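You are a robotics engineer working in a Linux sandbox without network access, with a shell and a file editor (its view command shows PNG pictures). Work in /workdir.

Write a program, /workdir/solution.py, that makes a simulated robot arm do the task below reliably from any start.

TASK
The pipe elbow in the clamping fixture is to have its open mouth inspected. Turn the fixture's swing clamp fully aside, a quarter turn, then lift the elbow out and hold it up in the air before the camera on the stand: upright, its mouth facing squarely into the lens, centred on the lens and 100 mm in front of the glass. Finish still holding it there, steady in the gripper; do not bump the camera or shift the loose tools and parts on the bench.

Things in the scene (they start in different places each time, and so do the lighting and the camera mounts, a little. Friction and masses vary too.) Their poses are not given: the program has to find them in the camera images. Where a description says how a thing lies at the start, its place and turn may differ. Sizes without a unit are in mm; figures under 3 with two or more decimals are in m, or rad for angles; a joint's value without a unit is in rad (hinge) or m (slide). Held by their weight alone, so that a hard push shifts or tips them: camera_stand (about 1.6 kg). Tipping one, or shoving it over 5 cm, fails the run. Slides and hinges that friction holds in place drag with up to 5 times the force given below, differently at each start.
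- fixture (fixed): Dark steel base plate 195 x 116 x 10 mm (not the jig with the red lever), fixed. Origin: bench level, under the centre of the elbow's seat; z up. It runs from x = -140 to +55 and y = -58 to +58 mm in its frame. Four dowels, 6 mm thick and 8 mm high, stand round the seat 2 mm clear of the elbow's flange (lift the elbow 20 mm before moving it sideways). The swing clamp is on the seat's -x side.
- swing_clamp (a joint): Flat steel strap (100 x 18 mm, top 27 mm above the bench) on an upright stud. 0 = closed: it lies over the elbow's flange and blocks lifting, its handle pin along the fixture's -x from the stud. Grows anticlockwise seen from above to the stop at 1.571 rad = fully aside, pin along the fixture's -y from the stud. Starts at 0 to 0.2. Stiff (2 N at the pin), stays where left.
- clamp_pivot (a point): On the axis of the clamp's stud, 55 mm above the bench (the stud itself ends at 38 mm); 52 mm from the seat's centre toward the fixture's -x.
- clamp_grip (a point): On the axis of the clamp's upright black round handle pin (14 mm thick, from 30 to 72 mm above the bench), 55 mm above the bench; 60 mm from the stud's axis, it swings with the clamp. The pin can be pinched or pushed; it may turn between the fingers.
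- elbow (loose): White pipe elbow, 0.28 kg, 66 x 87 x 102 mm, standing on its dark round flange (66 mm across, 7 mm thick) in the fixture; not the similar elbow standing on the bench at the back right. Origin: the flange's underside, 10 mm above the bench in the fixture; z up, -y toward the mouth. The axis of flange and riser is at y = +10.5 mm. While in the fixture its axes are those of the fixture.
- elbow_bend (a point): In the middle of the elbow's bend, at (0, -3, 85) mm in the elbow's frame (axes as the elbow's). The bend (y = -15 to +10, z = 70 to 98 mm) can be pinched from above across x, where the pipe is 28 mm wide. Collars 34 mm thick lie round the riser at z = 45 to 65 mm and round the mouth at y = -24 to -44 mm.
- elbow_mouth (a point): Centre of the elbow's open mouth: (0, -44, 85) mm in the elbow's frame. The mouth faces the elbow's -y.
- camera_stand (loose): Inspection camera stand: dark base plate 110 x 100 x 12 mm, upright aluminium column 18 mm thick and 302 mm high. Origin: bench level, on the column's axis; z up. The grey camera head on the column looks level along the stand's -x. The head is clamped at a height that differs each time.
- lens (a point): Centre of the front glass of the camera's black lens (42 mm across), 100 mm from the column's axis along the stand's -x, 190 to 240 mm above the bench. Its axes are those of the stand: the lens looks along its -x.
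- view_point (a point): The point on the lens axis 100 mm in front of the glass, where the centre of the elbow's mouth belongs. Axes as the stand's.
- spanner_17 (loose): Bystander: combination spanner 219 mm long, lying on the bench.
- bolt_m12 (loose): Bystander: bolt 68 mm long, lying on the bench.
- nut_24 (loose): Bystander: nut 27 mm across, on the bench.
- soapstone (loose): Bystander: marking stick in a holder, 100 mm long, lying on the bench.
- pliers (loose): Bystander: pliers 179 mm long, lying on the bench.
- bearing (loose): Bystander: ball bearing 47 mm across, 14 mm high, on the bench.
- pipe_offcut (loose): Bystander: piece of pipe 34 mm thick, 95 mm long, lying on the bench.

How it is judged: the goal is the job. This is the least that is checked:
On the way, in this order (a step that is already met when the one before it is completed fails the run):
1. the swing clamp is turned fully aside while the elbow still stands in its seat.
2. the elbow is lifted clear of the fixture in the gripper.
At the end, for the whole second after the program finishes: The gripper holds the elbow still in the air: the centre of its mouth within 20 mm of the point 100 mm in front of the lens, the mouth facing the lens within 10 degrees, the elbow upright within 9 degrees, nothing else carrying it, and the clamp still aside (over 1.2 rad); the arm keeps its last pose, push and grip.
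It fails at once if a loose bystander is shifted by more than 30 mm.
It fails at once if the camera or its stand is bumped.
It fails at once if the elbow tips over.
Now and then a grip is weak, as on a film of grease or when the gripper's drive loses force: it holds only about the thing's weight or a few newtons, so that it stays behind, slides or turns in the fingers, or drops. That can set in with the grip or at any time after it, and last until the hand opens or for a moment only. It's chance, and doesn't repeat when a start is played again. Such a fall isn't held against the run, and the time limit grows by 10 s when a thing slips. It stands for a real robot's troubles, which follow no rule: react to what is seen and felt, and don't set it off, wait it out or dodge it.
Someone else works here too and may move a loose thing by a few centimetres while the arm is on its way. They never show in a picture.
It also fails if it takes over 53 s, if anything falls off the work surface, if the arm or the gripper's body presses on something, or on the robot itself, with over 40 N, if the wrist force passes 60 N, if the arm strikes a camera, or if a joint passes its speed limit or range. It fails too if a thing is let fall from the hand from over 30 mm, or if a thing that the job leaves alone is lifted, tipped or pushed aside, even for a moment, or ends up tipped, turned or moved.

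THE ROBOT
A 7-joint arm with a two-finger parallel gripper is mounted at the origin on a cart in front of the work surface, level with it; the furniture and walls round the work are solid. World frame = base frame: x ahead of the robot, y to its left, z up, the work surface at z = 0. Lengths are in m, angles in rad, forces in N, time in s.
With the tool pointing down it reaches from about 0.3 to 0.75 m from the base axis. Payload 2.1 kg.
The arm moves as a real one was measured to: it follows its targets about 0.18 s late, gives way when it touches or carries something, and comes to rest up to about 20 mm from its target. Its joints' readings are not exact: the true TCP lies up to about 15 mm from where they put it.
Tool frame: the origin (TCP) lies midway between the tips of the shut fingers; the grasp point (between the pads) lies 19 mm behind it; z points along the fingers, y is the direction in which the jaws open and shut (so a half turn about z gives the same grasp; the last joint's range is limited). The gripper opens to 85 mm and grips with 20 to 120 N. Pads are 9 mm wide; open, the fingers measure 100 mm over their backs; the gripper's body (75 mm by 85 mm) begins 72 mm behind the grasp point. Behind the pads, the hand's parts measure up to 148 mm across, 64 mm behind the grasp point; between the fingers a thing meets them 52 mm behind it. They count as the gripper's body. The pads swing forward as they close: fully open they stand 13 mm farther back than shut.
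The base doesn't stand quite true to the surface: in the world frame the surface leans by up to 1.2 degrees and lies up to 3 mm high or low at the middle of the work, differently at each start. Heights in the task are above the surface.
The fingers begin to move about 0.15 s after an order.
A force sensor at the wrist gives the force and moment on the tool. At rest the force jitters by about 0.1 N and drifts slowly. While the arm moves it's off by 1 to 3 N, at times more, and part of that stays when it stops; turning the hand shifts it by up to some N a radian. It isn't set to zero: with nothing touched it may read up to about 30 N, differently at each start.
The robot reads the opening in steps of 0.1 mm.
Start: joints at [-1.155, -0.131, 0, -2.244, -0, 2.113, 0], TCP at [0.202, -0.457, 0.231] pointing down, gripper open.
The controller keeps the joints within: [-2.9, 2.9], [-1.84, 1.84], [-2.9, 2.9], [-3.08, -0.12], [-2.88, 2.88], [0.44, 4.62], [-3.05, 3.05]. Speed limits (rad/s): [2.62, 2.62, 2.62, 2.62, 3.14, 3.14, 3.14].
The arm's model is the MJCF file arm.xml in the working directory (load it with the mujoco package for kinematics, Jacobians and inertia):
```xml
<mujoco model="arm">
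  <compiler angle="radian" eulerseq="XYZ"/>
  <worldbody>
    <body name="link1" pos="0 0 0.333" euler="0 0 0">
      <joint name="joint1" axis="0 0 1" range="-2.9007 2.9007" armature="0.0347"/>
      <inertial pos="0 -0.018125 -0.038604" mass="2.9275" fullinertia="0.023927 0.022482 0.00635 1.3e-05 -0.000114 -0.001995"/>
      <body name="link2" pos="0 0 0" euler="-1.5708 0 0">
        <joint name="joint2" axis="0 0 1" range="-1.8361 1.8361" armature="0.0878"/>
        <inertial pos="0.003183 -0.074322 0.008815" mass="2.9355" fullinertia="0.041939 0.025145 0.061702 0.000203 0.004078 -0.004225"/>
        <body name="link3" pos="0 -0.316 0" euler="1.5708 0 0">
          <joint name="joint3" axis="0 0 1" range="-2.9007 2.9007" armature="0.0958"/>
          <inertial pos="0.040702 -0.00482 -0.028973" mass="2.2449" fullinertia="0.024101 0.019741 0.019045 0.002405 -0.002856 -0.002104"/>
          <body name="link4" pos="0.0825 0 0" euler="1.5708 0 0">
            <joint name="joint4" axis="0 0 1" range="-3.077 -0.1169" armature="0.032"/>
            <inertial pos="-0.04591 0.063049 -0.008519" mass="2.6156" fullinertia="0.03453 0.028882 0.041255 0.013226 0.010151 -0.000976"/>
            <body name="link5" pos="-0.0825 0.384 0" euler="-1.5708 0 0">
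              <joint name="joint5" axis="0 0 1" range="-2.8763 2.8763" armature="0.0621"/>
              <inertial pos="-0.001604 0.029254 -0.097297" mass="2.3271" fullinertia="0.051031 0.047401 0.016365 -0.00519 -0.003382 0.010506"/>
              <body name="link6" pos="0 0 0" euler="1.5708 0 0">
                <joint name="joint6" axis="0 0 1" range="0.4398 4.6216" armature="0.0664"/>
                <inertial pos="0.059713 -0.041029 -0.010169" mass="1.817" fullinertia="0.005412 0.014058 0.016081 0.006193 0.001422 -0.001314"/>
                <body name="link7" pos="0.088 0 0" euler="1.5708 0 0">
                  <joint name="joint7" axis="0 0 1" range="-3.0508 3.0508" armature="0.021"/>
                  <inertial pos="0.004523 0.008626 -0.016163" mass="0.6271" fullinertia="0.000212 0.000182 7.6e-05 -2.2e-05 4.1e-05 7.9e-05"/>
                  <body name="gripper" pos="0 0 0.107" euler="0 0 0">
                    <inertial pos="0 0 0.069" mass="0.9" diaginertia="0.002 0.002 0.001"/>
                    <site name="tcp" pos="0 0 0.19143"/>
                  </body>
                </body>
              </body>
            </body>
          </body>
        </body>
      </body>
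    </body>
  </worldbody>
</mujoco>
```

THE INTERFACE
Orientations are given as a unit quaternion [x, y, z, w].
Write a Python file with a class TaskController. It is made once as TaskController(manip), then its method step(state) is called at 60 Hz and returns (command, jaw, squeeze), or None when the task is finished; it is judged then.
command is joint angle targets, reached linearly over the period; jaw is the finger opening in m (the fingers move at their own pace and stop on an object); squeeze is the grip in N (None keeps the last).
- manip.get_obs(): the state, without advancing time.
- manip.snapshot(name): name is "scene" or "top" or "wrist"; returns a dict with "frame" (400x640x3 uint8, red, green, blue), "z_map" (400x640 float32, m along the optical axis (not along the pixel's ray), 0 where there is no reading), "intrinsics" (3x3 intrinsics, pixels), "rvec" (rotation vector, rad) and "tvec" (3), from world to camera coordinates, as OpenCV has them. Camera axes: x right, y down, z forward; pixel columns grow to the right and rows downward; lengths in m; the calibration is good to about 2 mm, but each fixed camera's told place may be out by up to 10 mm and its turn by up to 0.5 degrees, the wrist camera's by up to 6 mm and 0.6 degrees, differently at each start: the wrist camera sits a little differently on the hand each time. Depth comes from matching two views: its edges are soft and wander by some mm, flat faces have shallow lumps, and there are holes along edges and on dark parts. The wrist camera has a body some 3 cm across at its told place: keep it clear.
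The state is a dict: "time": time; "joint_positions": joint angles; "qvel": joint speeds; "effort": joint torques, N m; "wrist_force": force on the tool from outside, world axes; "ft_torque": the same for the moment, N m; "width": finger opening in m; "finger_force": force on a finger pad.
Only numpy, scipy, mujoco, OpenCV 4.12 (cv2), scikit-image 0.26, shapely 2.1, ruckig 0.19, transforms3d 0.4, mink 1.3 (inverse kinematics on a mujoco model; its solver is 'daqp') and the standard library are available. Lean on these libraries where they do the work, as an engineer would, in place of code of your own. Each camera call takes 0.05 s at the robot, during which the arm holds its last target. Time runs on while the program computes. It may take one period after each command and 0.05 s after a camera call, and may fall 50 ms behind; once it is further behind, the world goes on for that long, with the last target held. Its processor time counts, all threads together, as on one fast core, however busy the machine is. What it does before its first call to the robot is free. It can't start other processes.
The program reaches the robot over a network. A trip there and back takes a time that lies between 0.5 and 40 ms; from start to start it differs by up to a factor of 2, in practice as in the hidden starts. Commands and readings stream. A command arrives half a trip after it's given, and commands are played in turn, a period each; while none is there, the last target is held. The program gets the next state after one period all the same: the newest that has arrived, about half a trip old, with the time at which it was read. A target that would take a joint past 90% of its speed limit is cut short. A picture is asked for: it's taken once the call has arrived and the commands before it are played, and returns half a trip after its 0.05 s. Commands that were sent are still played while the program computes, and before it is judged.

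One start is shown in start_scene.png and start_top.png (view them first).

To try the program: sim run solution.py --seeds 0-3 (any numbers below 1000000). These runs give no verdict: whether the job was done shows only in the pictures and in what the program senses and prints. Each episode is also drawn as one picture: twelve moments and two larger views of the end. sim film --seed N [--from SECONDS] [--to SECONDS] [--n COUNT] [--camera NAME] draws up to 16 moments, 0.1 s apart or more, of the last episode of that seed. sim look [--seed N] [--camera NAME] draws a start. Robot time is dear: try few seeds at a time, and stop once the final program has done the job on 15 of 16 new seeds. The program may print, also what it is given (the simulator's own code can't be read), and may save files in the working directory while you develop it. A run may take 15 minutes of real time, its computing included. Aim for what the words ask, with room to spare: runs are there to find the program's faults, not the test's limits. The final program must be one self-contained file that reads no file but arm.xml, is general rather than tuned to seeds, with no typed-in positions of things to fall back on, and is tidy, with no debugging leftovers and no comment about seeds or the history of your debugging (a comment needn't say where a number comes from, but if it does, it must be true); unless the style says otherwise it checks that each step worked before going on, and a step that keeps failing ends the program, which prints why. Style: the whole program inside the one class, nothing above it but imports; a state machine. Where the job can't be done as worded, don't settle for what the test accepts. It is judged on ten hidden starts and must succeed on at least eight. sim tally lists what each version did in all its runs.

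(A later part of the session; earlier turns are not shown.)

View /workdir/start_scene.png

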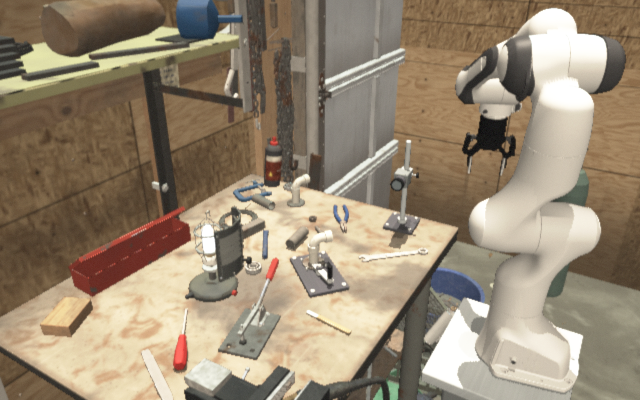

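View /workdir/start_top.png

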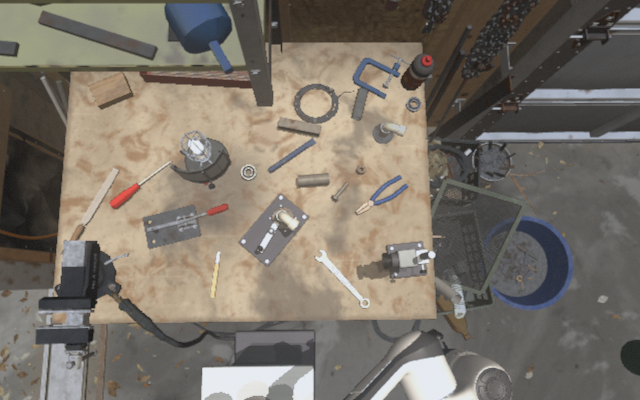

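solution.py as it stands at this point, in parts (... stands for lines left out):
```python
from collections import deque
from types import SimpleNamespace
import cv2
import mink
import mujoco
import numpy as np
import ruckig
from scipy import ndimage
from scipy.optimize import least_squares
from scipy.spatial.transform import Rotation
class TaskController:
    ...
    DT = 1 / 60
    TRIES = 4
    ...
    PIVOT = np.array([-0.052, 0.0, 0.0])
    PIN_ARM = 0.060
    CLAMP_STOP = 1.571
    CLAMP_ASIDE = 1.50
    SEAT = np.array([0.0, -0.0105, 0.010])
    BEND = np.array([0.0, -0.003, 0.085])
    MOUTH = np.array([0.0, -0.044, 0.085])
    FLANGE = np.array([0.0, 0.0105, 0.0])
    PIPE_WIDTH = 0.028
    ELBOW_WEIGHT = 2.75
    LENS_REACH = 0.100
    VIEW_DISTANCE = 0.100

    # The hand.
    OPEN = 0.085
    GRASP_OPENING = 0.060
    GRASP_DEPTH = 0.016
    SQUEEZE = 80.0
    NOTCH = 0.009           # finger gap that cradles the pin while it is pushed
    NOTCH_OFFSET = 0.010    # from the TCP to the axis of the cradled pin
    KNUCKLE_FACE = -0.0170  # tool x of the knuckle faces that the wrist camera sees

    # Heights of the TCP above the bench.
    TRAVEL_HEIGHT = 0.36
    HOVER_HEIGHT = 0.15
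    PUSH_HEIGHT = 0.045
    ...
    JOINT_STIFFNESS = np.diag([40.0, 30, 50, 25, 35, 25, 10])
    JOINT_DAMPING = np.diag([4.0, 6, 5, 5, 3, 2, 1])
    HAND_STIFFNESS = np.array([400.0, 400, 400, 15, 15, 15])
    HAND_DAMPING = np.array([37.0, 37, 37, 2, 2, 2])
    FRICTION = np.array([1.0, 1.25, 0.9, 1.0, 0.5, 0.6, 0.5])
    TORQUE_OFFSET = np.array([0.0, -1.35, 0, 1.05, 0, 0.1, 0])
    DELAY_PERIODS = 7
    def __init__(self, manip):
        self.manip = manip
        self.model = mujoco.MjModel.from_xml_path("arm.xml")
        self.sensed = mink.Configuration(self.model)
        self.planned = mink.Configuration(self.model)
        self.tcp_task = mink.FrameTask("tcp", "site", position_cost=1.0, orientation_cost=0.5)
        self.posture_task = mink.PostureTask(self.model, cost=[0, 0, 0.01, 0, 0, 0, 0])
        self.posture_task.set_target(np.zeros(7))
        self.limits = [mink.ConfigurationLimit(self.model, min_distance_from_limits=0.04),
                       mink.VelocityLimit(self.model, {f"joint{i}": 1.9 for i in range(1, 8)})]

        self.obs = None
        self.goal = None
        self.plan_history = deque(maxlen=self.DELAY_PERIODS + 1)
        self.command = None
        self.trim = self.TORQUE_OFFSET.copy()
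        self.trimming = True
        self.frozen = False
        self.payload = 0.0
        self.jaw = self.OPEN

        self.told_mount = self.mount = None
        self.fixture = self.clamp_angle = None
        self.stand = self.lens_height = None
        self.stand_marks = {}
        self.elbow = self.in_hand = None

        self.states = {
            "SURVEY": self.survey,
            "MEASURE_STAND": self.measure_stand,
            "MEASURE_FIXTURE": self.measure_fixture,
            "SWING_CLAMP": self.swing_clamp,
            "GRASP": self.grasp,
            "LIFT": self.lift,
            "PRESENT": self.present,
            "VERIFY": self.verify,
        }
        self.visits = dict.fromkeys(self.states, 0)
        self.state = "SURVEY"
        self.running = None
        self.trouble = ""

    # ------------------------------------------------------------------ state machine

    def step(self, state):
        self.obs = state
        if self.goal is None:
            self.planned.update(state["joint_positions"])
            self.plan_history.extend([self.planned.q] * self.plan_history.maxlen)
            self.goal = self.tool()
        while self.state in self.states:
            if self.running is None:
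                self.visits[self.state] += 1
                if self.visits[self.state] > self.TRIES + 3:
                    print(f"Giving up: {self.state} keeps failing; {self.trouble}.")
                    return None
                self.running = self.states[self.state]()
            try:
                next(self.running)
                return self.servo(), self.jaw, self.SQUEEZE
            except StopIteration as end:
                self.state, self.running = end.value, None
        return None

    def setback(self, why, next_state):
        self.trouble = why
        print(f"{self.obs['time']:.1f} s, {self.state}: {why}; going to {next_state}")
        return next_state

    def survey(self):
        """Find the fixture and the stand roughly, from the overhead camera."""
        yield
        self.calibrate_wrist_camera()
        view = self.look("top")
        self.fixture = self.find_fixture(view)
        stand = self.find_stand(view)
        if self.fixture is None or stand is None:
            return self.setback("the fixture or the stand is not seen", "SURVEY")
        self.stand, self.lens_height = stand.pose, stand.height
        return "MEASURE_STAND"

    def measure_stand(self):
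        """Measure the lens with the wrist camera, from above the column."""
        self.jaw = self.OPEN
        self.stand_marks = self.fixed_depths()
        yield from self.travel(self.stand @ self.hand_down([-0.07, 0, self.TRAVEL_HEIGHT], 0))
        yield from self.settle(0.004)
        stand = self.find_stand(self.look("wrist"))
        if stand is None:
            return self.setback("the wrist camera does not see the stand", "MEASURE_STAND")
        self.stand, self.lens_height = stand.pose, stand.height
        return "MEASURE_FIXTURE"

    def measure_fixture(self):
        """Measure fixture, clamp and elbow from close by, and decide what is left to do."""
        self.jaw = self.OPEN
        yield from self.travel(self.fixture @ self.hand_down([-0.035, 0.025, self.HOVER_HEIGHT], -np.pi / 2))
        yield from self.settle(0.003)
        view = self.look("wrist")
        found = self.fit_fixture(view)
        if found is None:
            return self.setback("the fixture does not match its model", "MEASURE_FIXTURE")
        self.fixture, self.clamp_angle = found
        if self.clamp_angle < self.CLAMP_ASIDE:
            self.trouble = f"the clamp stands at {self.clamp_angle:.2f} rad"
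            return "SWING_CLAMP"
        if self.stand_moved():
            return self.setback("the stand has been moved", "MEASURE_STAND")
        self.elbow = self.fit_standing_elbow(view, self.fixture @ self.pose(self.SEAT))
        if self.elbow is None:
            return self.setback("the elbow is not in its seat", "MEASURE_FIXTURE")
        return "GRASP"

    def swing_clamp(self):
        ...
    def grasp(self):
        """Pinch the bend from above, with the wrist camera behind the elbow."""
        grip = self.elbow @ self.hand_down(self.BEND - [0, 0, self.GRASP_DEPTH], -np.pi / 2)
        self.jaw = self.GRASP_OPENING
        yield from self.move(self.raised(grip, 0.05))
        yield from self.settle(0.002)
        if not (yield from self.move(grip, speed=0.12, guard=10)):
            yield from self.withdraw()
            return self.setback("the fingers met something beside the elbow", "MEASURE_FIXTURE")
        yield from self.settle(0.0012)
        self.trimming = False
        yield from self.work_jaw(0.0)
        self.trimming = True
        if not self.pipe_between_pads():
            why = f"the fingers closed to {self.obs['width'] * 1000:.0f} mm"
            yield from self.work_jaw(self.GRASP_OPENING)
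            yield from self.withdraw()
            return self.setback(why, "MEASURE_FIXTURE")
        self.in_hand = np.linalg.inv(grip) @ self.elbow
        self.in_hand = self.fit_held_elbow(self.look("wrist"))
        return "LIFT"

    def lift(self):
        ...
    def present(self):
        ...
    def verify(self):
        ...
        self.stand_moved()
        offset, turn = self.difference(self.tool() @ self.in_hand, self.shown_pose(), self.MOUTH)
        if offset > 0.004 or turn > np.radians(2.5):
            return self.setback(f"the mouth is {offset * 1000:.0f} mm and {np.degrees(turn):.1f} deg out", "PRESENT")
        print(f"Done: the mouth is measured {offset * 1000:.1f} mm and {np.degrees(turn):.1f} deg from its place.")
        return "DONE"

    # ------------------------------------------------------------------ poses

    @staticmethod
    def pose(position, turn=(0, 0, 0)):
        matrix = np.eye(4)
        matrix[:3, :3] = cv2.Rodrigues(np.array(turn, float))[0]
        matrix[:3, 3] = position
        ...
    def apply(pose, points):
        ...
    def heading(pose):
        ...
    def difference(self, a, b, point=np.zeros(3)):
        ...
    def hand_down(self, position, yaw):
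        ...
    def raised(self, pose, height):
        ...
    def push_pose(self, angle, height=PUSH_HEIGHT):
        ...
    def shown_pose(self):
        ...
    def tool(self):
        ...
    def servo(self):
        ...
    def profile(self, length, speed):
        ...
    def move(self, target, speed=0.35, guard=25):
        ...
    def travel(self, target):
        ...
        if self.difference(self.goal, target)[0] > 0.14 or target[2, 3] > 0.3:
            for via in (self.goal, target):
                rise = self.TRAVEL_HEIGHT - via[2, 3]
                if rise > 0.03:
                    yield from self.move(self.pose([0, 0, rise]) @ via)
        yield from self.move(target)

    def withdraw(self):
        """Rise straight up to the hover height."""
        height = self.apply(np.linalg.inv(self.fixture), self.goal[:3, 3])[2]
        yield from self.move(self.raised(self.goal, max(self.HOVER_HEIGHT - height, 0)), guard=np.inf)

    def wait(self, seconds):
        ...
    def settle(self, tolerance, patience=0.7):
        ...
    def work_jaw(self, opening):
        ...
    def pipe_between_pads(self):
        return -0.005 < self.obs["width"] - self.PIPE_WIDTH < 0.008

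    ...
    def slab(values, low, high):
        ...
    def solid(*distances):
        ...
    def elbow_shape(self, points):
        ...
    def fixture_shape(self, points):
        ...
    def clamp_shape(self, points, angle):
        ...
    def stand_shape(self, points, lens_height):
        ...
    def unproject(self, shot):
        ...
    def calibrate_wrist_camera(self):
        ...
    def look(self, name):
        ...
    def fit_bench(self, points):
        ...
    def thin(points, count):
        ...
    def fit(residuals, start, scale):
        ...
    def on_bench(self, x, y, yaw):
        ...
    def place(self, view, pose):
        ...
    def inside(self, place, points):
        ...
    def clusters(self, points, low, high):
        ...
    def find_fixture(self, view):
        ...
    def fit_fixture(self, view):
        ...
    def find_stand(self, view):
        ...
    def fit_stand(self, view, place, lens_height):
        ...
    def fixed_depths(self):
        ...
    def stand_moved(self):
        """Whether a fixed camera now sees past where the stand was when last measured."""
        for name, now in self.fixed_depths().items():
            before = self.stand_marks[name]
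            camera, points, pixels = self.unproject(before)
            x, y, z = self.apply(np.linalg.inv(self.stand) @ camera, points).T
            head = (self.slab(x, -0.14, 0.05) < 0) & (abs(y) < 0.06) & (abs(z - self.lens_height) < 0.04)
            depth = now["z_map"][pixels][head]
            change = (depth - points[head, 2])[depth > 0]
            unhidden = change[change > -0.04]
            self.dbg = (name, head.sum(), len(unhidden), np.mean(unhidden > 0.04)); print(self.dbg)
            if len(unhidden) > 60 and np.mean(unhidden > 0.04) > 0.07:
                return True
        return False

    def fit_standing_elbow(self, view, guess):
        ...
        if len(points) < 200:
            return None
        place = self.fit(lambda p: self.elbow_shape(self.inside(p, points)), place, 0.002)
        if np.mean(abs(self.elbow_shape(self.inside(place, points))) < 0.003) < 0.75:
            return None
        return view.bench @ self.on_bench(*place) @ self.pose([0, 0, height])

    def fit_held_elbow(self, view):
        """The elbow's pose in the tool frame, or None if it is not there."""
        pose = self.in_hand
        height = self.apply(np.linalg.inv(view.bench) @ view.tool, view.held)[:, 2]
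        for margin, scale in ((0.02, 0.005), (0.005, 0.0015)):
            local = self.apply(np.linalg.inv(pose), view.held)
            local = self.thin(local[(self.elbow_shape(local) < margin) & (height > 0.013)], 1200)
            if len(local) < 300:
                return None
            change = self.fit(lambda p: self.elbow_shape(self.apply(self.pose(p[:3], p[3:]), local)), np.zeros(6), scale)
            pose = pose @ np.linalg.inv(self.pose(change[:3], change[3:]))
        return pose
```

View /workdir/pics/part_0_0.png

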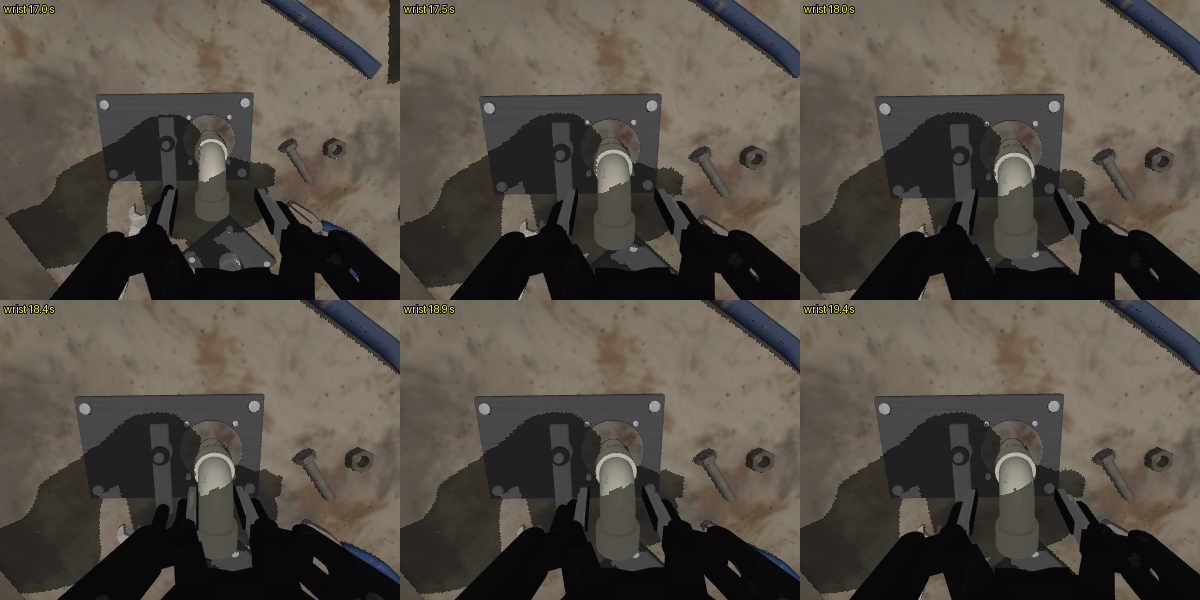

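```bash
cd /workdir; python - <<'E'
s=open('solution.py').read()
s=s.replace('return -0.005 < self.obs["width"] - self.PIPE_WIDTH < 0.008','return abs(self.obs["width"] - self.PIPE_WIDTH) < 0.011')
s=s.replace("GRASP_DEPTH = 0.016","GRASP_DEPTH = 0.019").replace("SQUEEZE = 80.0","SQUEEZE = 70.0")
open('solution.py','w').write(s)
E
cat solution.py wrap.txt > dbg.py; sim run dbg.py --seeds 0-3
```

```text
seed 0: ran (22.71 s, 0.62 s of it while the program computed)
  peaks (forces smoothed over 0.04 s; joint_speed as a share of its limit): {'wrist_N': 15.38, 'joint_speed': 0.55}
  printed:
    tag 4.59_25484
    0.0 SURVEY 
    0.0 MEASURE_STAND 
    3.3 MEASURE_FIXTURE [553.5, -364.0, 10.3, -0.4, -0.6, -69.4]
       fixture ([605.3, -171.8, 10.9, -0.1, -0.1, -22.7], np.float64(0.105))
    6.1 SWING_CLAMP 
    12.1 MEASURE_FIXTURE 
       fixture ([605.5, -172.3, 10.8, -0.1, -0.1, -22.9], np.float64(1.57))
    ('top', np.int64(495), 482, np.float64(0.0))
    ('scene', np.int64(207), 180, np.float64(0.0))
    13.8 GRASP 
       16.5 held [0.4, 0.0, -2.2, -0.1, -0.0, 0.4] w 22.9 ff 71.5
    16.5 LIFT 
       17.3 held [0.4, 0.2, -2.2, 0.1, -0.1, 0.2] w 22.9 ff 71.0
       18.3 held [0.4, 0.3, -2.2, 0.2, 0.0, 0.5] w 22.9 ff 71.0
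    ('top', np.int64(495), 481, np.float64(0.002079002079002079))
    ('scene', np.int64(207), 188, np.float64(0.0))
    18.3 PRESENT 
    20.8 VERIFY 
       21.1 held [0.4, 0.3, -2.2, 0.1, -0.1, 0.6] w 22.9 ff 71.0
    ('top', np.int64(495), 473, np.float64(0.0))
    ('scene', np.int64(207), 10, np.float64(0.0))
    Done: the mouth is measured 0.5 mm and 0.2 deg from its place.
    21.1 DONE 
seed 1: ran (23.33 s, 0.77 s of it while the program computed)
  peaks (forces smoothed over 0.04 s; joint_speed as a share of its limit): {'wrist_N': 17.13, 'joint_speed': 0.51}
  printed:
    tag 1.35_25484
    0.0 SURVEY 
    0.0 MEASURE_STAND 
    3.2 MEASURE_FIXTURE [485.5, -464.0, 11.6, -1.0, -1.3, -89.1]
       fixture ([573.7, -67.2, 7.8, -0.6, 0.7, 31.0], np.float64(0.11))
    6.5 SWING_CLAMP 
    13.3 MEASURE_FIXTURE 
       fixture ([573.3, -67.6, 7.5, -0.6, 0.8, 31.2], np.float64(1.578))
    ('top', np.int64(525), 514, np.float64(0.0))
    ('scene', np.int64(212), 200, np.float64(0.0))
    14.8 GRASP 
       17.7 held [0.4, -0.1, -1.6, -0.2, 0.0, 0.2] w 23.0 ff 71.9
    17.7 LIFT 
       18.4 held [0.3, 0.3, -1.7, -0.0, 0.1, 0.0] w 23.0 ff 71.4
       19.4 held [0.5, 0.2, -1.7, -0.1, -0.1, 0.5] w 23.0 ff 71.4
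    ('top', np.int64(525), 518, np.float64(0.0))
    ('scene', np.int64(212), 201, np.float64(0.0))
    19.4 PRESENT 
    21.4 VERIFY 
       21.7 held [0.2, 0.2, -1.7, 0.0, 0.1, 0.4] w 23.0 ff 71.4
    ('top', np.int64(525), 513, np.float64(0.0))
    ('scene', np.int64(212), 128, np.float64(0.0))
    Done: the mouth is measured 0.7 mm and 0.2 deg from its place.
    21.7 DONE 
seed 2: ran (23.67 s, 0.77 s of it while the program computed)
  peaks (forces smoothed over 0.04 s; joint_speed as a share of its limit): {'wrist_N': 13.48, 'joint_speed': 0.51}
  printed:
    tag -0.34_25485
    0.0 SURVEY 
    0.0 MEASURE_STAND 
    3.5 MEASURE_FIXTURE [547.3, -380.8, 2.6, 0.7, -0.3, -85.5]
       fixture ([619.2, -98.8, 5.9, 0.2, -1.1, -7.9], np.float64(0.061))
    6.5 SWING_CLAMP 
    13.3 MEASURE_FIXTURE 
       fixture ([619.2, -98.7, 5.9, 0.2, -1.1, -7.8], np.float64(1.569))
    ('top', np.int64(475), 459, np.float64(0.002178649237472767))
    ('scene', np.int64(227), 215, np.float64(0.009302325581395349))
    14.8 GRASP 
       17.7 held [1.0, -0.1, -1.6, -0.1, -0.2, -0.8] w 23.1 ff 71.5
    17.7 LIFT 
       18.6 held [0.8, -0.1, -1.7, -0.1, -0.0, -0.6] w 23.1 ff 71.1
       19.6 held [1.1, 0.1, -1.7, -0.0, -0.2, -0.3] w 23.1 ff 71.1
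    ('top', np.int64(475), 451, np.float64(0.0022172949002217295))
    ('scene', np.int64(227), 213, np.float64(0.004694835680751174))
    19.6 PRESENT 
    21.8 VERIFY 
       22.1 held [1.0, 0.0, -1.6, -0.0, -0.2, -0.3] w 23.1 ff 71.1
    ('top', np.int64(475), 456, np.float64(0.0))
    ('scene', np.int64(227), 129, np.float64(0.0))
    Done: the mouth is measured 0.6 mm and 0.1 deg from its place.
    22.1 DONE 
seed 3: ran (28.72 s, 0.71 s of it while the program computed)
  peaks (forces smoothed over 0.04 s; joint_speed as a share of its limit): {'wrist_N': 18.13, 'joint_speed': 0.59}; upsets: ['camera_stand was moved 25 mm at 8.8 s']
  printed:
    tag 4.19_25485
    0.0 SURVEY 
    0.0 MEASURE_STAND 
    3.3 MEASURE_FIXTURE [522.8, -389.6, 5.0, 1.0, -1.1, -80.5]
       fixture ([584.0, -136.7, 5.8, 0.5, -1.4, -32.3], np.float64(0.146))
    6.0 SWING_CLAMP 
    12.7 MEASURE_FIXTURE 
       fixture ([583.8, -136.8, 5.8, 0.5, -1.4, -32.5], np.float64(1.593))
    ('top', np.int64(513), 394, np.float64(0.19035532994923857))
    14.2 s, MEASURE_FIXTURE: the stand has been moved; going to MEASURE_STAND
    14.2 MEASURE_STAND 
    17.1 MEASURE_FIXTURE [509.7, -368.5, 4.4, 1.0, -1.1, -80.5]
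       fixture ([583.8, -136.8, 5.8, 0.5, -1.4, -32.5], np.float64(1.573))
    ('top', np.int64(519), 511, np.float64(0.0))
    ('scene', np.int64(230), 196, np.float64(0.015306122448979591))
    19.8 GRASP 
       22.8 held [0.4, 1.3, -1.7, 0.2, -0.1, 0.1] w 22.9 ff 71.6
    22.8 LIFT 
       23.6 held [0.1, 1.3, -1.8, 0.2, 0.1, 0.3] w 22.9 ff 71.3
       24.7 held [0.5, 1.1, -1.7, 0.1, -0.1, -0.3] w 22.9 ff 71.3
    ('top', np.int64(519), 490, np.float64(0.0020408163265306124))
    ('scene', np.int64(230), 220, np.float64(0.01818181818181818))
    24.7 PRESENT 
    26.8 VERIFY 
       27.1 held [0.5, 1.3, -1.7, 0.2, -0.2, 0.2] w 22.9 ff 71.3
    ('top', np.int64(519), 492, np.float64(0.0))
    ('scene', np.int64(230), 27, np.float64(0.0))
    Done: the mouth is measured 0.6 mm and 0.5 deg from its place.
    27.1 DONE 
seed 0 drawn, picture: /workdir/pics/film_14_0.png
seed 1 drawn, picture: /workdir/pics/film_14_1.png
seed 2 drawn, picture: /workdir/pics/film_14_2.png
seed 3 drawn, picture: /workdir/pics/film_14_3.png
4 run
```

View /workdir/pics/film_14_0.png

View /workdir/pics/film_14_3.png

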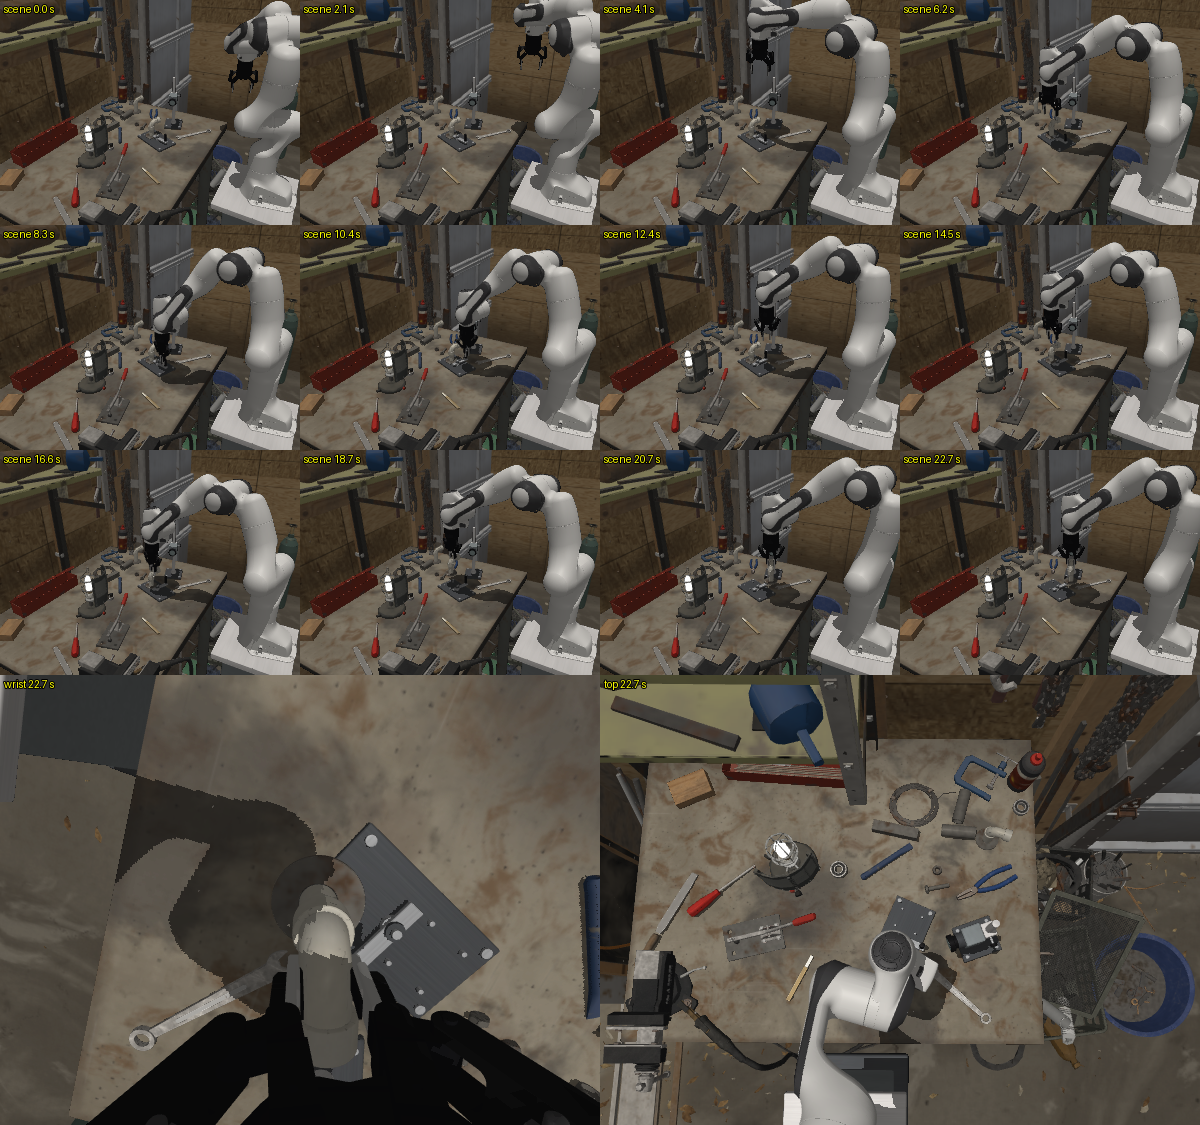

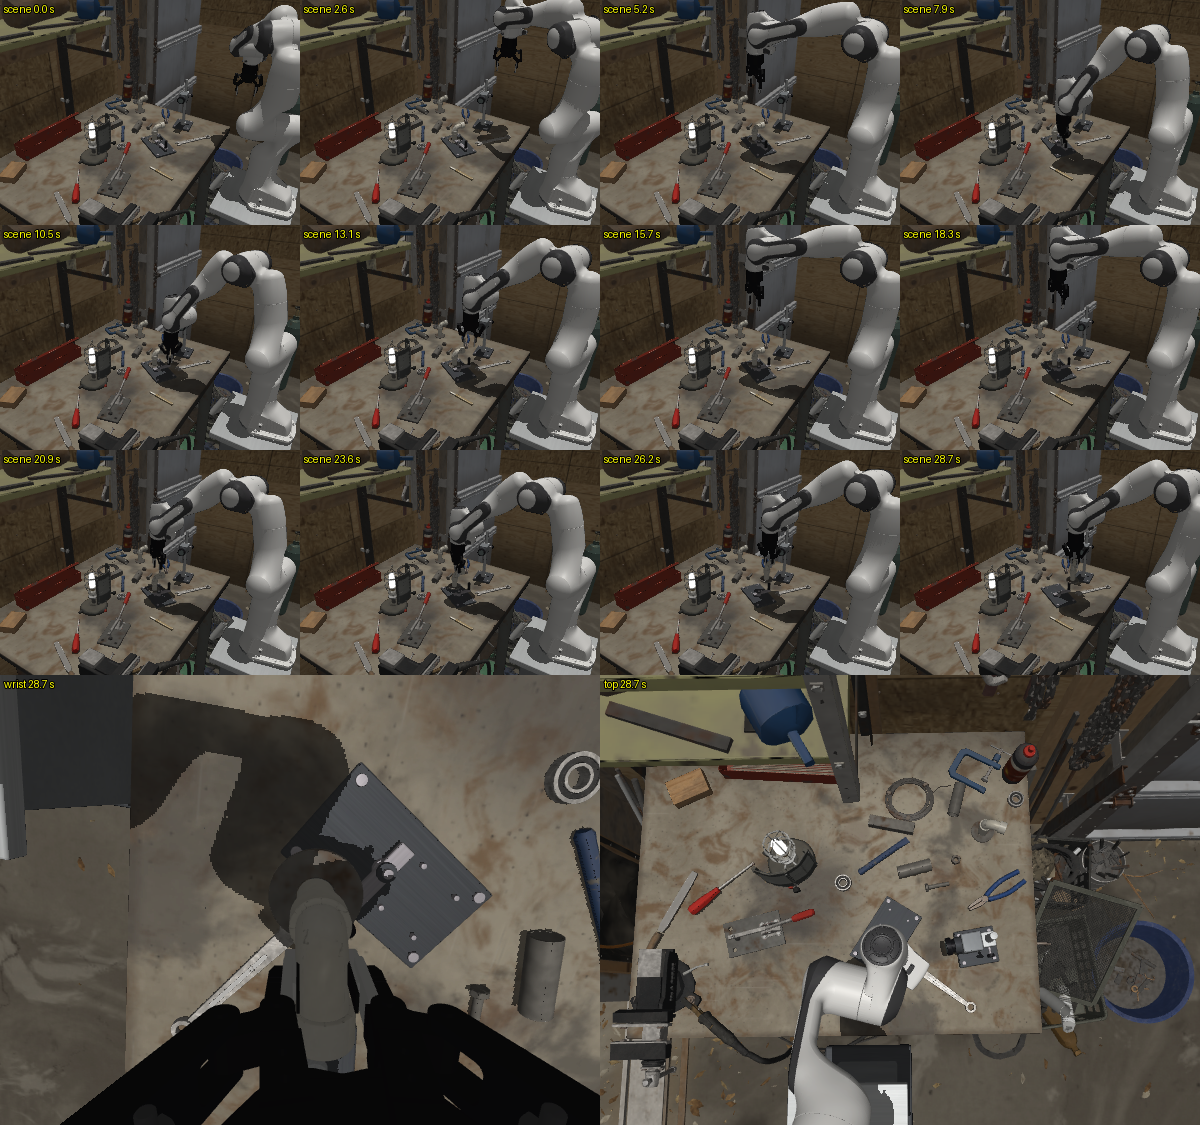

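```bash
cd /workdir; python - <<'E'
s=open('solution.py').read()
def rep(a,b,n=1):
    global s
    assert a in s,a
    s=s.replace(a,b)
def between(a,b,new):
    global s
    i=s.index(a);j=s.index(b,i);s=s[:i]+new+s[j:]
rep("SQUEEZE = 70.0","SQUEEZE = 50.0")
rep("    TRIES = 4\n","    MAX_VISITS = 8\n    MAX_SETBACKS = 4\n")
rep('''            self.dbg = (name, head.sum(), len(unhidden), np.mean(unhidden > 0.04)); print(self.dbg)
''','')
rep('''        self.elbow = self.in_hand = None
''','''        self.elbow = self.in_hand = None
        self.grip_width = None
        self.first_view = None
''')
rep('''            "VERIFY": self.verify,
''','''            "VERIFY": self.verify,
            "PEEK_AT_STAND": self.peek_at_stand,
            "PUT_BACK": self.put_back,
            "LET_GO": self.let_go,
            "FIND_ELBOW": self.find_lost_elbow,
''')
between("    def step(self","    def survey",'''    def step(self, state):
        self.obs = state
        if self.goal is None:
            self.planned.update(state["joint_positions"])
            self.plan_history.extend([self.planned.q] * self.plan_history.maxlen)
            self.goal = self.tool()
        self.watch_grip()
        while self.state in self.states:
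            if self.running is None:
                self.visits[self.state] += 1
                if self.visits[self.state] > self.MAX_VISITS:
                    print(f"Giving up: {self.state} keeps failing; {self.trouble}.")
                    return None
                self.frozen = False
                self.running = self.states[self.state]()
            try:
                next(self.running)
                return self.servo(), self.jaw, self.SQUEEZE
            except StopIteration as end:
                self.state, self.running = end.value, None
        return None

    def watch_grip(self):
        """Break off the running state when the fingers feel the elbow slipping or gone."""
        if self.grip_width is None:
            return
        if not self.pipe_between_pads():
            self.state, self.running = self.setback("the elbow has left the fingers", "LET_GO"), None
        elif self.state != "PUT_BACK" and (abs(self.obs["width"] - self.grip_width) > 0.002
                                           or self.obs["finger_force"] < 0.4 * self.SQUEEZE):
            self.state, self.running = self.setback("the grip is giving way", "PUT_BACK"), None

    def setback(self, why, next_state):
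        self.trouble = why
        print(f"{self.obs['time']:.1f} s, {self.state}: {why}; going to {next_state}")
        return next_state

''')
rep('''        self.stand, self.lens_height = stand.pose, stand.height
        return "MEASURE_STAND"''','''        self.stand, self.lens_height, self.first_view = stand.pose, stand.height, view
        return "MEASURE_STAND"''')
rep('''        self.elbow = self.fit_standing_elbow(view, self.fixture @ self.pose(self.SEAT))
        if self.elbow is None:
            return self.setback("the elbow is not in its seat", "MEASURE_FIXTURE")
''','''        self.elbow = self.fit_standing_elbow(view, self.fixture @ self.pose(self.SEAT))
        if self.elbow is None:
            return self.setback("the elbow is not in its seat", "FIND_ELBOW")
''')
between("        if not self.pipe_between_pads():\n            why","    # ------------------------------------------------------------------ poses",'''        if not self.pipe_between_pads() or self.obs["finger_force"] < 0.6 * self.SQUEEZE:
            felt = f"{self.obs['width'] * 1000:.0f} mm with {self.obs['finger_force']:.0f} N"
            return self.setback(f"the fingers closed to {felt}", "LET_GO")
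        self.in_hand = self.fit_held_elbow(self.look("wrist"), np.linalg.inv(grip) @ self.elbow)
        if self.in_hand is None:
            return self.setback("the elbow is not seen between the fingers", "LET_GO")
        self.grip_width = self.obs["width"]
        return "LIFT"

    def lift(self):
        """Raise the elbow clear of the dowels, then until its flange is above the pin."""
        self.payload = self.ELBOW_WEIGHT
        for rise, speed in ((0.020, 0.06), (0.062, 0.15)):
            yield from self.move(self.raised(self.goal, rise), speed)
            yield from self.settle(0.004)
            if remedy := self.check_hold():
                return remedy
        return "PEEK_AT_STAND" if self.stand_moved() else "PRESENT"

    def present(self):
        """Carry the elbow to the view point."""
        yield from self.carry_before_lens(self.shown_pose() @ np.linalg.inv(self.in_hand))
        yield from self.settle(0.0015, patience=1.0)
        return "VERIFY"

    def verify(self):
        """With the command frozen, check that the elbow stays where it belongs."""
        self.frozen = True
        for pause in (0.1, 0.4):
            yield from self.wait(pause)
            if remedy := self.check_hold():
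                return remedy
        if self.stand_moved():
            return self.setback("the stand has been moved", "PEEK_AT_STAND")
        offset, turn = self.difference(self.tool() @ self.in_hand, self.shown_pose(), self.MOUTH)
        result = f"the mouth is {offset * 1000:.1f} mm and {np.degrees(turn):.1f} deg from its place"
        if offset > 0.005 or turn > np.radians(3):
            return self.setback(result, "PRESENT")
        print(f"Done: {result}, by the wrist camera.")
        return "DONE"

    def peek_at_stand(self):
        """Measure the stand again, turning the hand so that the camera sees past the elbow."""
        self.stand_marks = self.fixed_depths()
        height = self.lens_height - self.GRASP_DEPTH
        yield from self.carry_before_lens(self.stand @ self.hand_down([-0.27, 0, height], 1.2))
        yield from self.settle(0.004)
        view = self.look("wrist")
        stand = self.fit_stand(view, self.place(view, self.stand), self.lens_height)
        if stand is None:
            return self.setback("the wrist camera does not see the stand", "PEEK_AT_STAND")
        self.stand = stand.pose
        return self.check_hold() or "PRESENT"

    def put_back(self):
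        """Stand the elbow in its seat again, so that it can be gripped afresh."""
        seat = self.fixture @ self.pose(self.SEAT)
        self.in_hand = self.fit_held_elbow(self.look("wrist"), self.in_hand)
        if self.in_hand is None:
            return self.setback("the elbow is not seen between the fingers", "LET_GO")
        held = self.goal @ self.in_hand
        *across, height = self.apply(np.linalg.inv(seat), self.apply(held, self.FLANGE)) - self.FLANGE
        if np.hypot(*across) > 0.01:
            yield from self.move(self.raised(self.goal, max(0.075 - height, 0)), 0.15)
            yield from self.move(self.raised(seat, 0.075) @ np.linalg.inv(self.in_hand), 0.2)
        if height > 0.015 or np.hypot(*across) > 0.01:
            yield from self.move(self.raised(seat, 0.015) @ np.linalg.inv(self.in_hand), 0.15, guard=8)
            yield from self.settle(0.002, patience=0.3)
            self.in_hand = self.fit_held_elbow(self.look("wrist"), self.in_hand)
            if self.in_hand is None:
                return self.setback("the elbow is not seen between the fingers", "LET_GO")
        yield from self.move(self.raised(seat, -0.001) @ np.linalg.inv(self.in_hand), 0.05, guard=8)
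        yield from self.wait(0.25)
        return "LET_GO"

    def let_go(self):
        """Open the hand and take it up out of the way."""
        self.grip_width = self.in_hand = None
        self.payload = 0.0
        yield from self.work_jaw(self.GRASP_OPENING)
        yield from self.withdraw()
        at_seat = np.hypot(*self.apply(np.linalg.inv(self.fixture), self.goal[:3, 3])[:2]) < 0.05
        return "MEASURE_FIXTURE" if at_seat else "FIND_ELBOW"

    def find_lost_elbow(self):
        self.jaw = self.OPEN
        yield from self.travel(self.hand_down([*self.goal[:2, 3], self.TRAVEL_HEIGHT], -np.pi / 2))
        yield from self.settle(0.004)
        self.look("wrist"); self.look("top")
        return "FAILED"

    def check_hold(self):
        """Look at the elbow in the hand. Returns the state to go to if it has slipped."""
        before, now = self.in_hand, self.fit_held_elbow(self.look("wrist"), self.in_hand)
        if now is None:
            return self.setback("the elbow is not seen between the fingers", "LET_GO")
        self.in_hand = now
        slide, turn = self.difference(before, now, self.BEND)
        if slide > 0.002 or turn > np.radians(3):
            return self.setback(f"the elbow slid {slide * 1000:.0f} mm and turned {np.degrees(turn):.0f} deg", "PUT_BACK")
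        return None

''')
rep('''    def withdraw(self):''','''    def carry_before_lens(self, target):
        """Go to a pose before the lens, first backing away if the hand is beside it."""
        short = self.apply(np.linalg.inv(self.stand), self.goal[:3, 3])[0] + self.LENS_REACH + 0.11
        if short > 0:
            yield from self.move(self.pose(-short * self.stand[:3, 0]) @ self.goal, speed=0.2)
        yield from self.move(target, speed=0.2)

    def withdraw(self):''')
rep("guard=25)","guard=np.inf)");rep(", guard=np.inf)\n\n    def wait",")\n\n    def wait")
rep("def fit_held_elbow(self, view):","def fit_held_elbow(self, view, pose):");rep("        pose = self.in_hand\n        height","        height")
rep("> 18:","> 20:")
open('solution.py','w').write(s)
E
sed -i 's/def fit_held_elbow(s, v)/def fit_held_elbow(s, v, p)/; s/_Base.fit_held_elbow(s, v)/_Base.fit_held_elbow(s, v, p)/' wrap.txt
cat solution.py wrap.txt > dbg.py; sim run dbg.py --seeds 4-11 > o.txt; grep -vE "^    [0-9.]+ [A-Z_]+ |fixture \(|drawn" o.txt
```

```text
seed 4: ran (37.67 s, 1.71 s of it while the program computed)
  peaks (forces smoothed over 0.04 s; joint_speed as a share of its limit): {'wrist_N': 20.38, 'joint_speed': 0.48}
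  printed:
    tag -10.39_25637
       17.8 held [1.1, -1.2, -1.5, -0.3, -0.3, 0.0] w 24.3 ff 51.1
       18.6 held [0.6, -0.9, -1.5, -0.3, 0.1, 0.0] w 24.3 ff 50.8
       19.6 held [0.9, -0.8, -1.5, -0.1, -0.2, 0.1] w 24.3 ff 50.8
       21.9 held [1.0, 8.0, -3.2, 5.6, -0.2, -0.1] w 24.3 ff 49.2
    21.9 s, VERIFY: the elbow slid 2 mm and turned 6 deg; going to PUT_BACK
       21.9 held [1.3, 8.2, -3.2, 5.8, -0.5, 0.0] w 24.3 ff 49.2
       24.9 held [0.6, 7.9, -3.3, 5.6, 0.1, -0.4] w 24.3 ff 49.2
       31.1 held [0.8, -1.3, -1.6, -0.3, -0.1, -0.6] w 24.4 ff 50.6
       32.0 held [0.7, -1.0, -1.6, -0.2, 0.1, -0.6] w 24.3 ff 50.3
       33.0 held [0.7, -1.1, -1.6, -0.2, 0.2, -0.4] w 24.3 ff 50.3
       35.4 held [0.4, -0.9, -1.6, -0.1, 0.2, -0.5] w 24.3 ff 50.4
       35.9 held [0.7, -1.1, -1.6, -0.2, 0.1, -0.2] w 24.3 ff 50.4
    Done: the mouth is 1.1 mm and 0.2 deg from its place, by the wrist camera.
seed 5: ran (23.93 s, 0.65 s of it while the program computed)
  peaks (forces smoothed over 0.04 s; joint_speed as a share of its limit): {'wrist_N': 13.82, 'joint_speed': 0.5}
  printed:
    tag 2.07_25637
       17.5 held [1.0, -0.0, -2.1, -0.1, -0.2, 1.2] w 24.2 ff 52.3
       18.3 held [1.1, 0.2, -2.1, -0.0, -0.3, 0.6] w 24.2 ff 51.9
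       19.3 held [1.0, 0.3, -2.1, 0.0, -0.4, 1.1] w 24.2 ff 51.9
       21.9 held [1.0, 0.6, -2.0, 0.2, -0.2, 1.0] w 24.2 ff 51.9
       22.4 held [1.1, 0.2, -2.0, -0.1, -0.3, 0.9] w 24.2 ff 51.9
    Done: the mouth is 1.0 mm and 0.4 deg from its place, by the wrist camera.
seed 6: ran (23.83 s, 0.81 s of it while the program computed)
  peaks (forces smoothed over 0.04 s; joint_speed as a share of its limit): {'wrist_N': 20.2, 'joint_speed': 0.5}
  printed:
    tag -4.68_25637
       17.5 held [0.9, 0.0, -2.1, -0.1, -0.0, 0.2] w 23.6 ff 51.7
       18.3 held [0.7, 0.1, -2.2, -0.1, 0.1, -0.3] w 23.6 ff 51.3
       19.3 held [1.3, 0.1, -2.1, -0.1, -0.2, -0.2] w 23.6 ff 51.3
       21.6 held [1.1, 0.2, -2.2, -0.1, -0.1, -0.3] w 23.6 ff 51.3
       22.2 held [1.3, 0.3, -2.1, -0.0, -0.3, 0.4] w 23.6 ff 51.3
    Done: the mouth is 1.6 mm and 0.7 deg from its place, by the wrist camera.
seed 7: ran (23.11 s, 0.63 s of it while the program computed)
  peaks (forces smoothed over 0.04 s; joint_speed as a share of its limit): {'wrist_N': 20.26, 'joint_speed': 0.49}
  printed:
    tag 2.48_25637
       17.0 held [0.9, 0.1, -1.7, -0.0, -0.3, 0.1] w 23.9 ff 52.2
       17.8 held [0.6, 0.3, -1.7, 0.1, -0.2, 0.3] w 23.9 ff 51.8
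       18.8 held [0.4, 0.3, -1.7, 0.1, -0.0, 0.4] w 23.9 ff 51.8
       21.0 held [0.8, 0.6, -1.7, 0.2, -0.2, 0.3] w 23.9 ff 51.8
       21.4 held [0.6, 0.3, -1.7, 0.0, -0.2, 0.6] w 23.9 ff 51.8
    Done: the mouth is 1.3 mm and 0.4 deg from its place, by the wrist camera.
seed 8: ran (24.77 s, 1.4 s of it while the program computed)
  peaks (forces smoothed over 0.04 s; joint_speed as a share of its limit): {'wrist_N': 20.97, 'joint_speed': 0.51}
  printed:
    tag -0.16_25707
       18.5 held [0.7, 0.5, -2.4, 0.0, -0.1, 0.4] w 23.8 ff 51.8
       19.3 held [1.0, 0.7, -2.4, 0.1, -0.3, 0.3] w 23.8 ff 51.3
       20.3 held [1.1, 0.8, -2.4, 0.2, -0.3, 0.0] w 23.8 ff 51.3
       22.6 held [1.4, 0.7, -2.4, 0.2, -0.4, -0.2] w 23.8 ff 51.3
       23.2 held [1.1, 0.7, -2.4, 0.2, -0.3, 0.3] w 23.8 ff 51.3
    Done: the mouth is 1.2 mm and 0.3 deg from its place, by the wrist camera.
seed 9: ran (24.32 s, 1.01 s of it while the program computed)
  peaks (forces smoothed over 0.04 s; joint_speed as a share of its limit): {'wrist_N': 17.36, 'joint_speed': 0.52}
  printed:
    tag -4.64_25707
       18.2 held [0.6, -0.2, -1.1, -0.1, 0.1, -0.2] w 23.8 ff 52.3
       19.0 held [1.0, -0.1, -1.2, -0.1, -0.1, -0.4] w 23.8 ff 51.8
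       20.2 held [1.1, -0.1, -1.1, -0.0, -0.1, -0.3] w 23.8 ff 51.8
       22.2 held [0.9, -0.1, -1.1, -0.1, -0.1, -0.4] w 23.8 ff 51.8
       22.7 held [0.8, -0.2, -1.1, -0.1, 0.1, -0.6] w 23.8 ff 51.8
    Done: the mouth is 0.9 mm and 0.3 deg from its place, by the wrist camera.
seed 10: ran (24.57 s, 1.15 s of it while the program computed)
  peaks (forces smoothed over 0.04 s; joint_speed as a share of its limit): {'wrist_N': 16.43, 'joint_speed': 0.5}
  printed:
    tag 2.95_25713
       18.0 held [0.1, -0.1, -1.2, -0.2, 0.1, 0.6] w 24.3 ff 51.8
       18.8 held [0.2, -0.1, -1.2, -0.2, 0.0, 0.3] w 24.3 ff 51.4
       19.9 held [0.2, 0.2, -1.2, -0.1, 0.0, 0.4] w 24.3 ff 51.4
       22.4 held [0.5, 0.1, -1.1, -0.2, -0.2, 0.7] w 24.3 ff 51.3
       22.9 held [0.4, -0.0, -1.1, -0.2, -0.0, 0.4] w 24.3 ff 51.3
    Done: the mouth is 1.4 mm and 0.2 deg from its place, by the wrist camera.
seed 11: ran (24.13 s, 0.57 s of it while the program computed)
  peaks (forces smoothed over 0.04 s; joint_speed as a share of its limit): {'wrist_N': 20.61, 'joint_speed': 0.61}
  printed:
    tag -6.94_25782
       17.0 held [1.2, -0.3, -2.2, -0.0, -0.2, -0.3] w 24.1 ff 52.2
       17.8 held [1.5, -0.1, -2.2, 0.1, -0.5, -0.5] w 24.1 ff 51.8
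       18.8 held [1.4, -0.0, -2.1, 0.2, -0.3, -0.3] w 24.1 ff 51.8
       22.0 held [1.3, 0.1, -2.1, 0.2, -0.4, 0.0] w 24.1 ff 51.8
       22.5 held [1.3, 0.1, -2.1, 0.2, -0.2, -0.6] w 24.1 ff 51.8
    Done: the mouth is 0.5 mm and 0.5 deg from its place, by the wrist camera.
8 run
```

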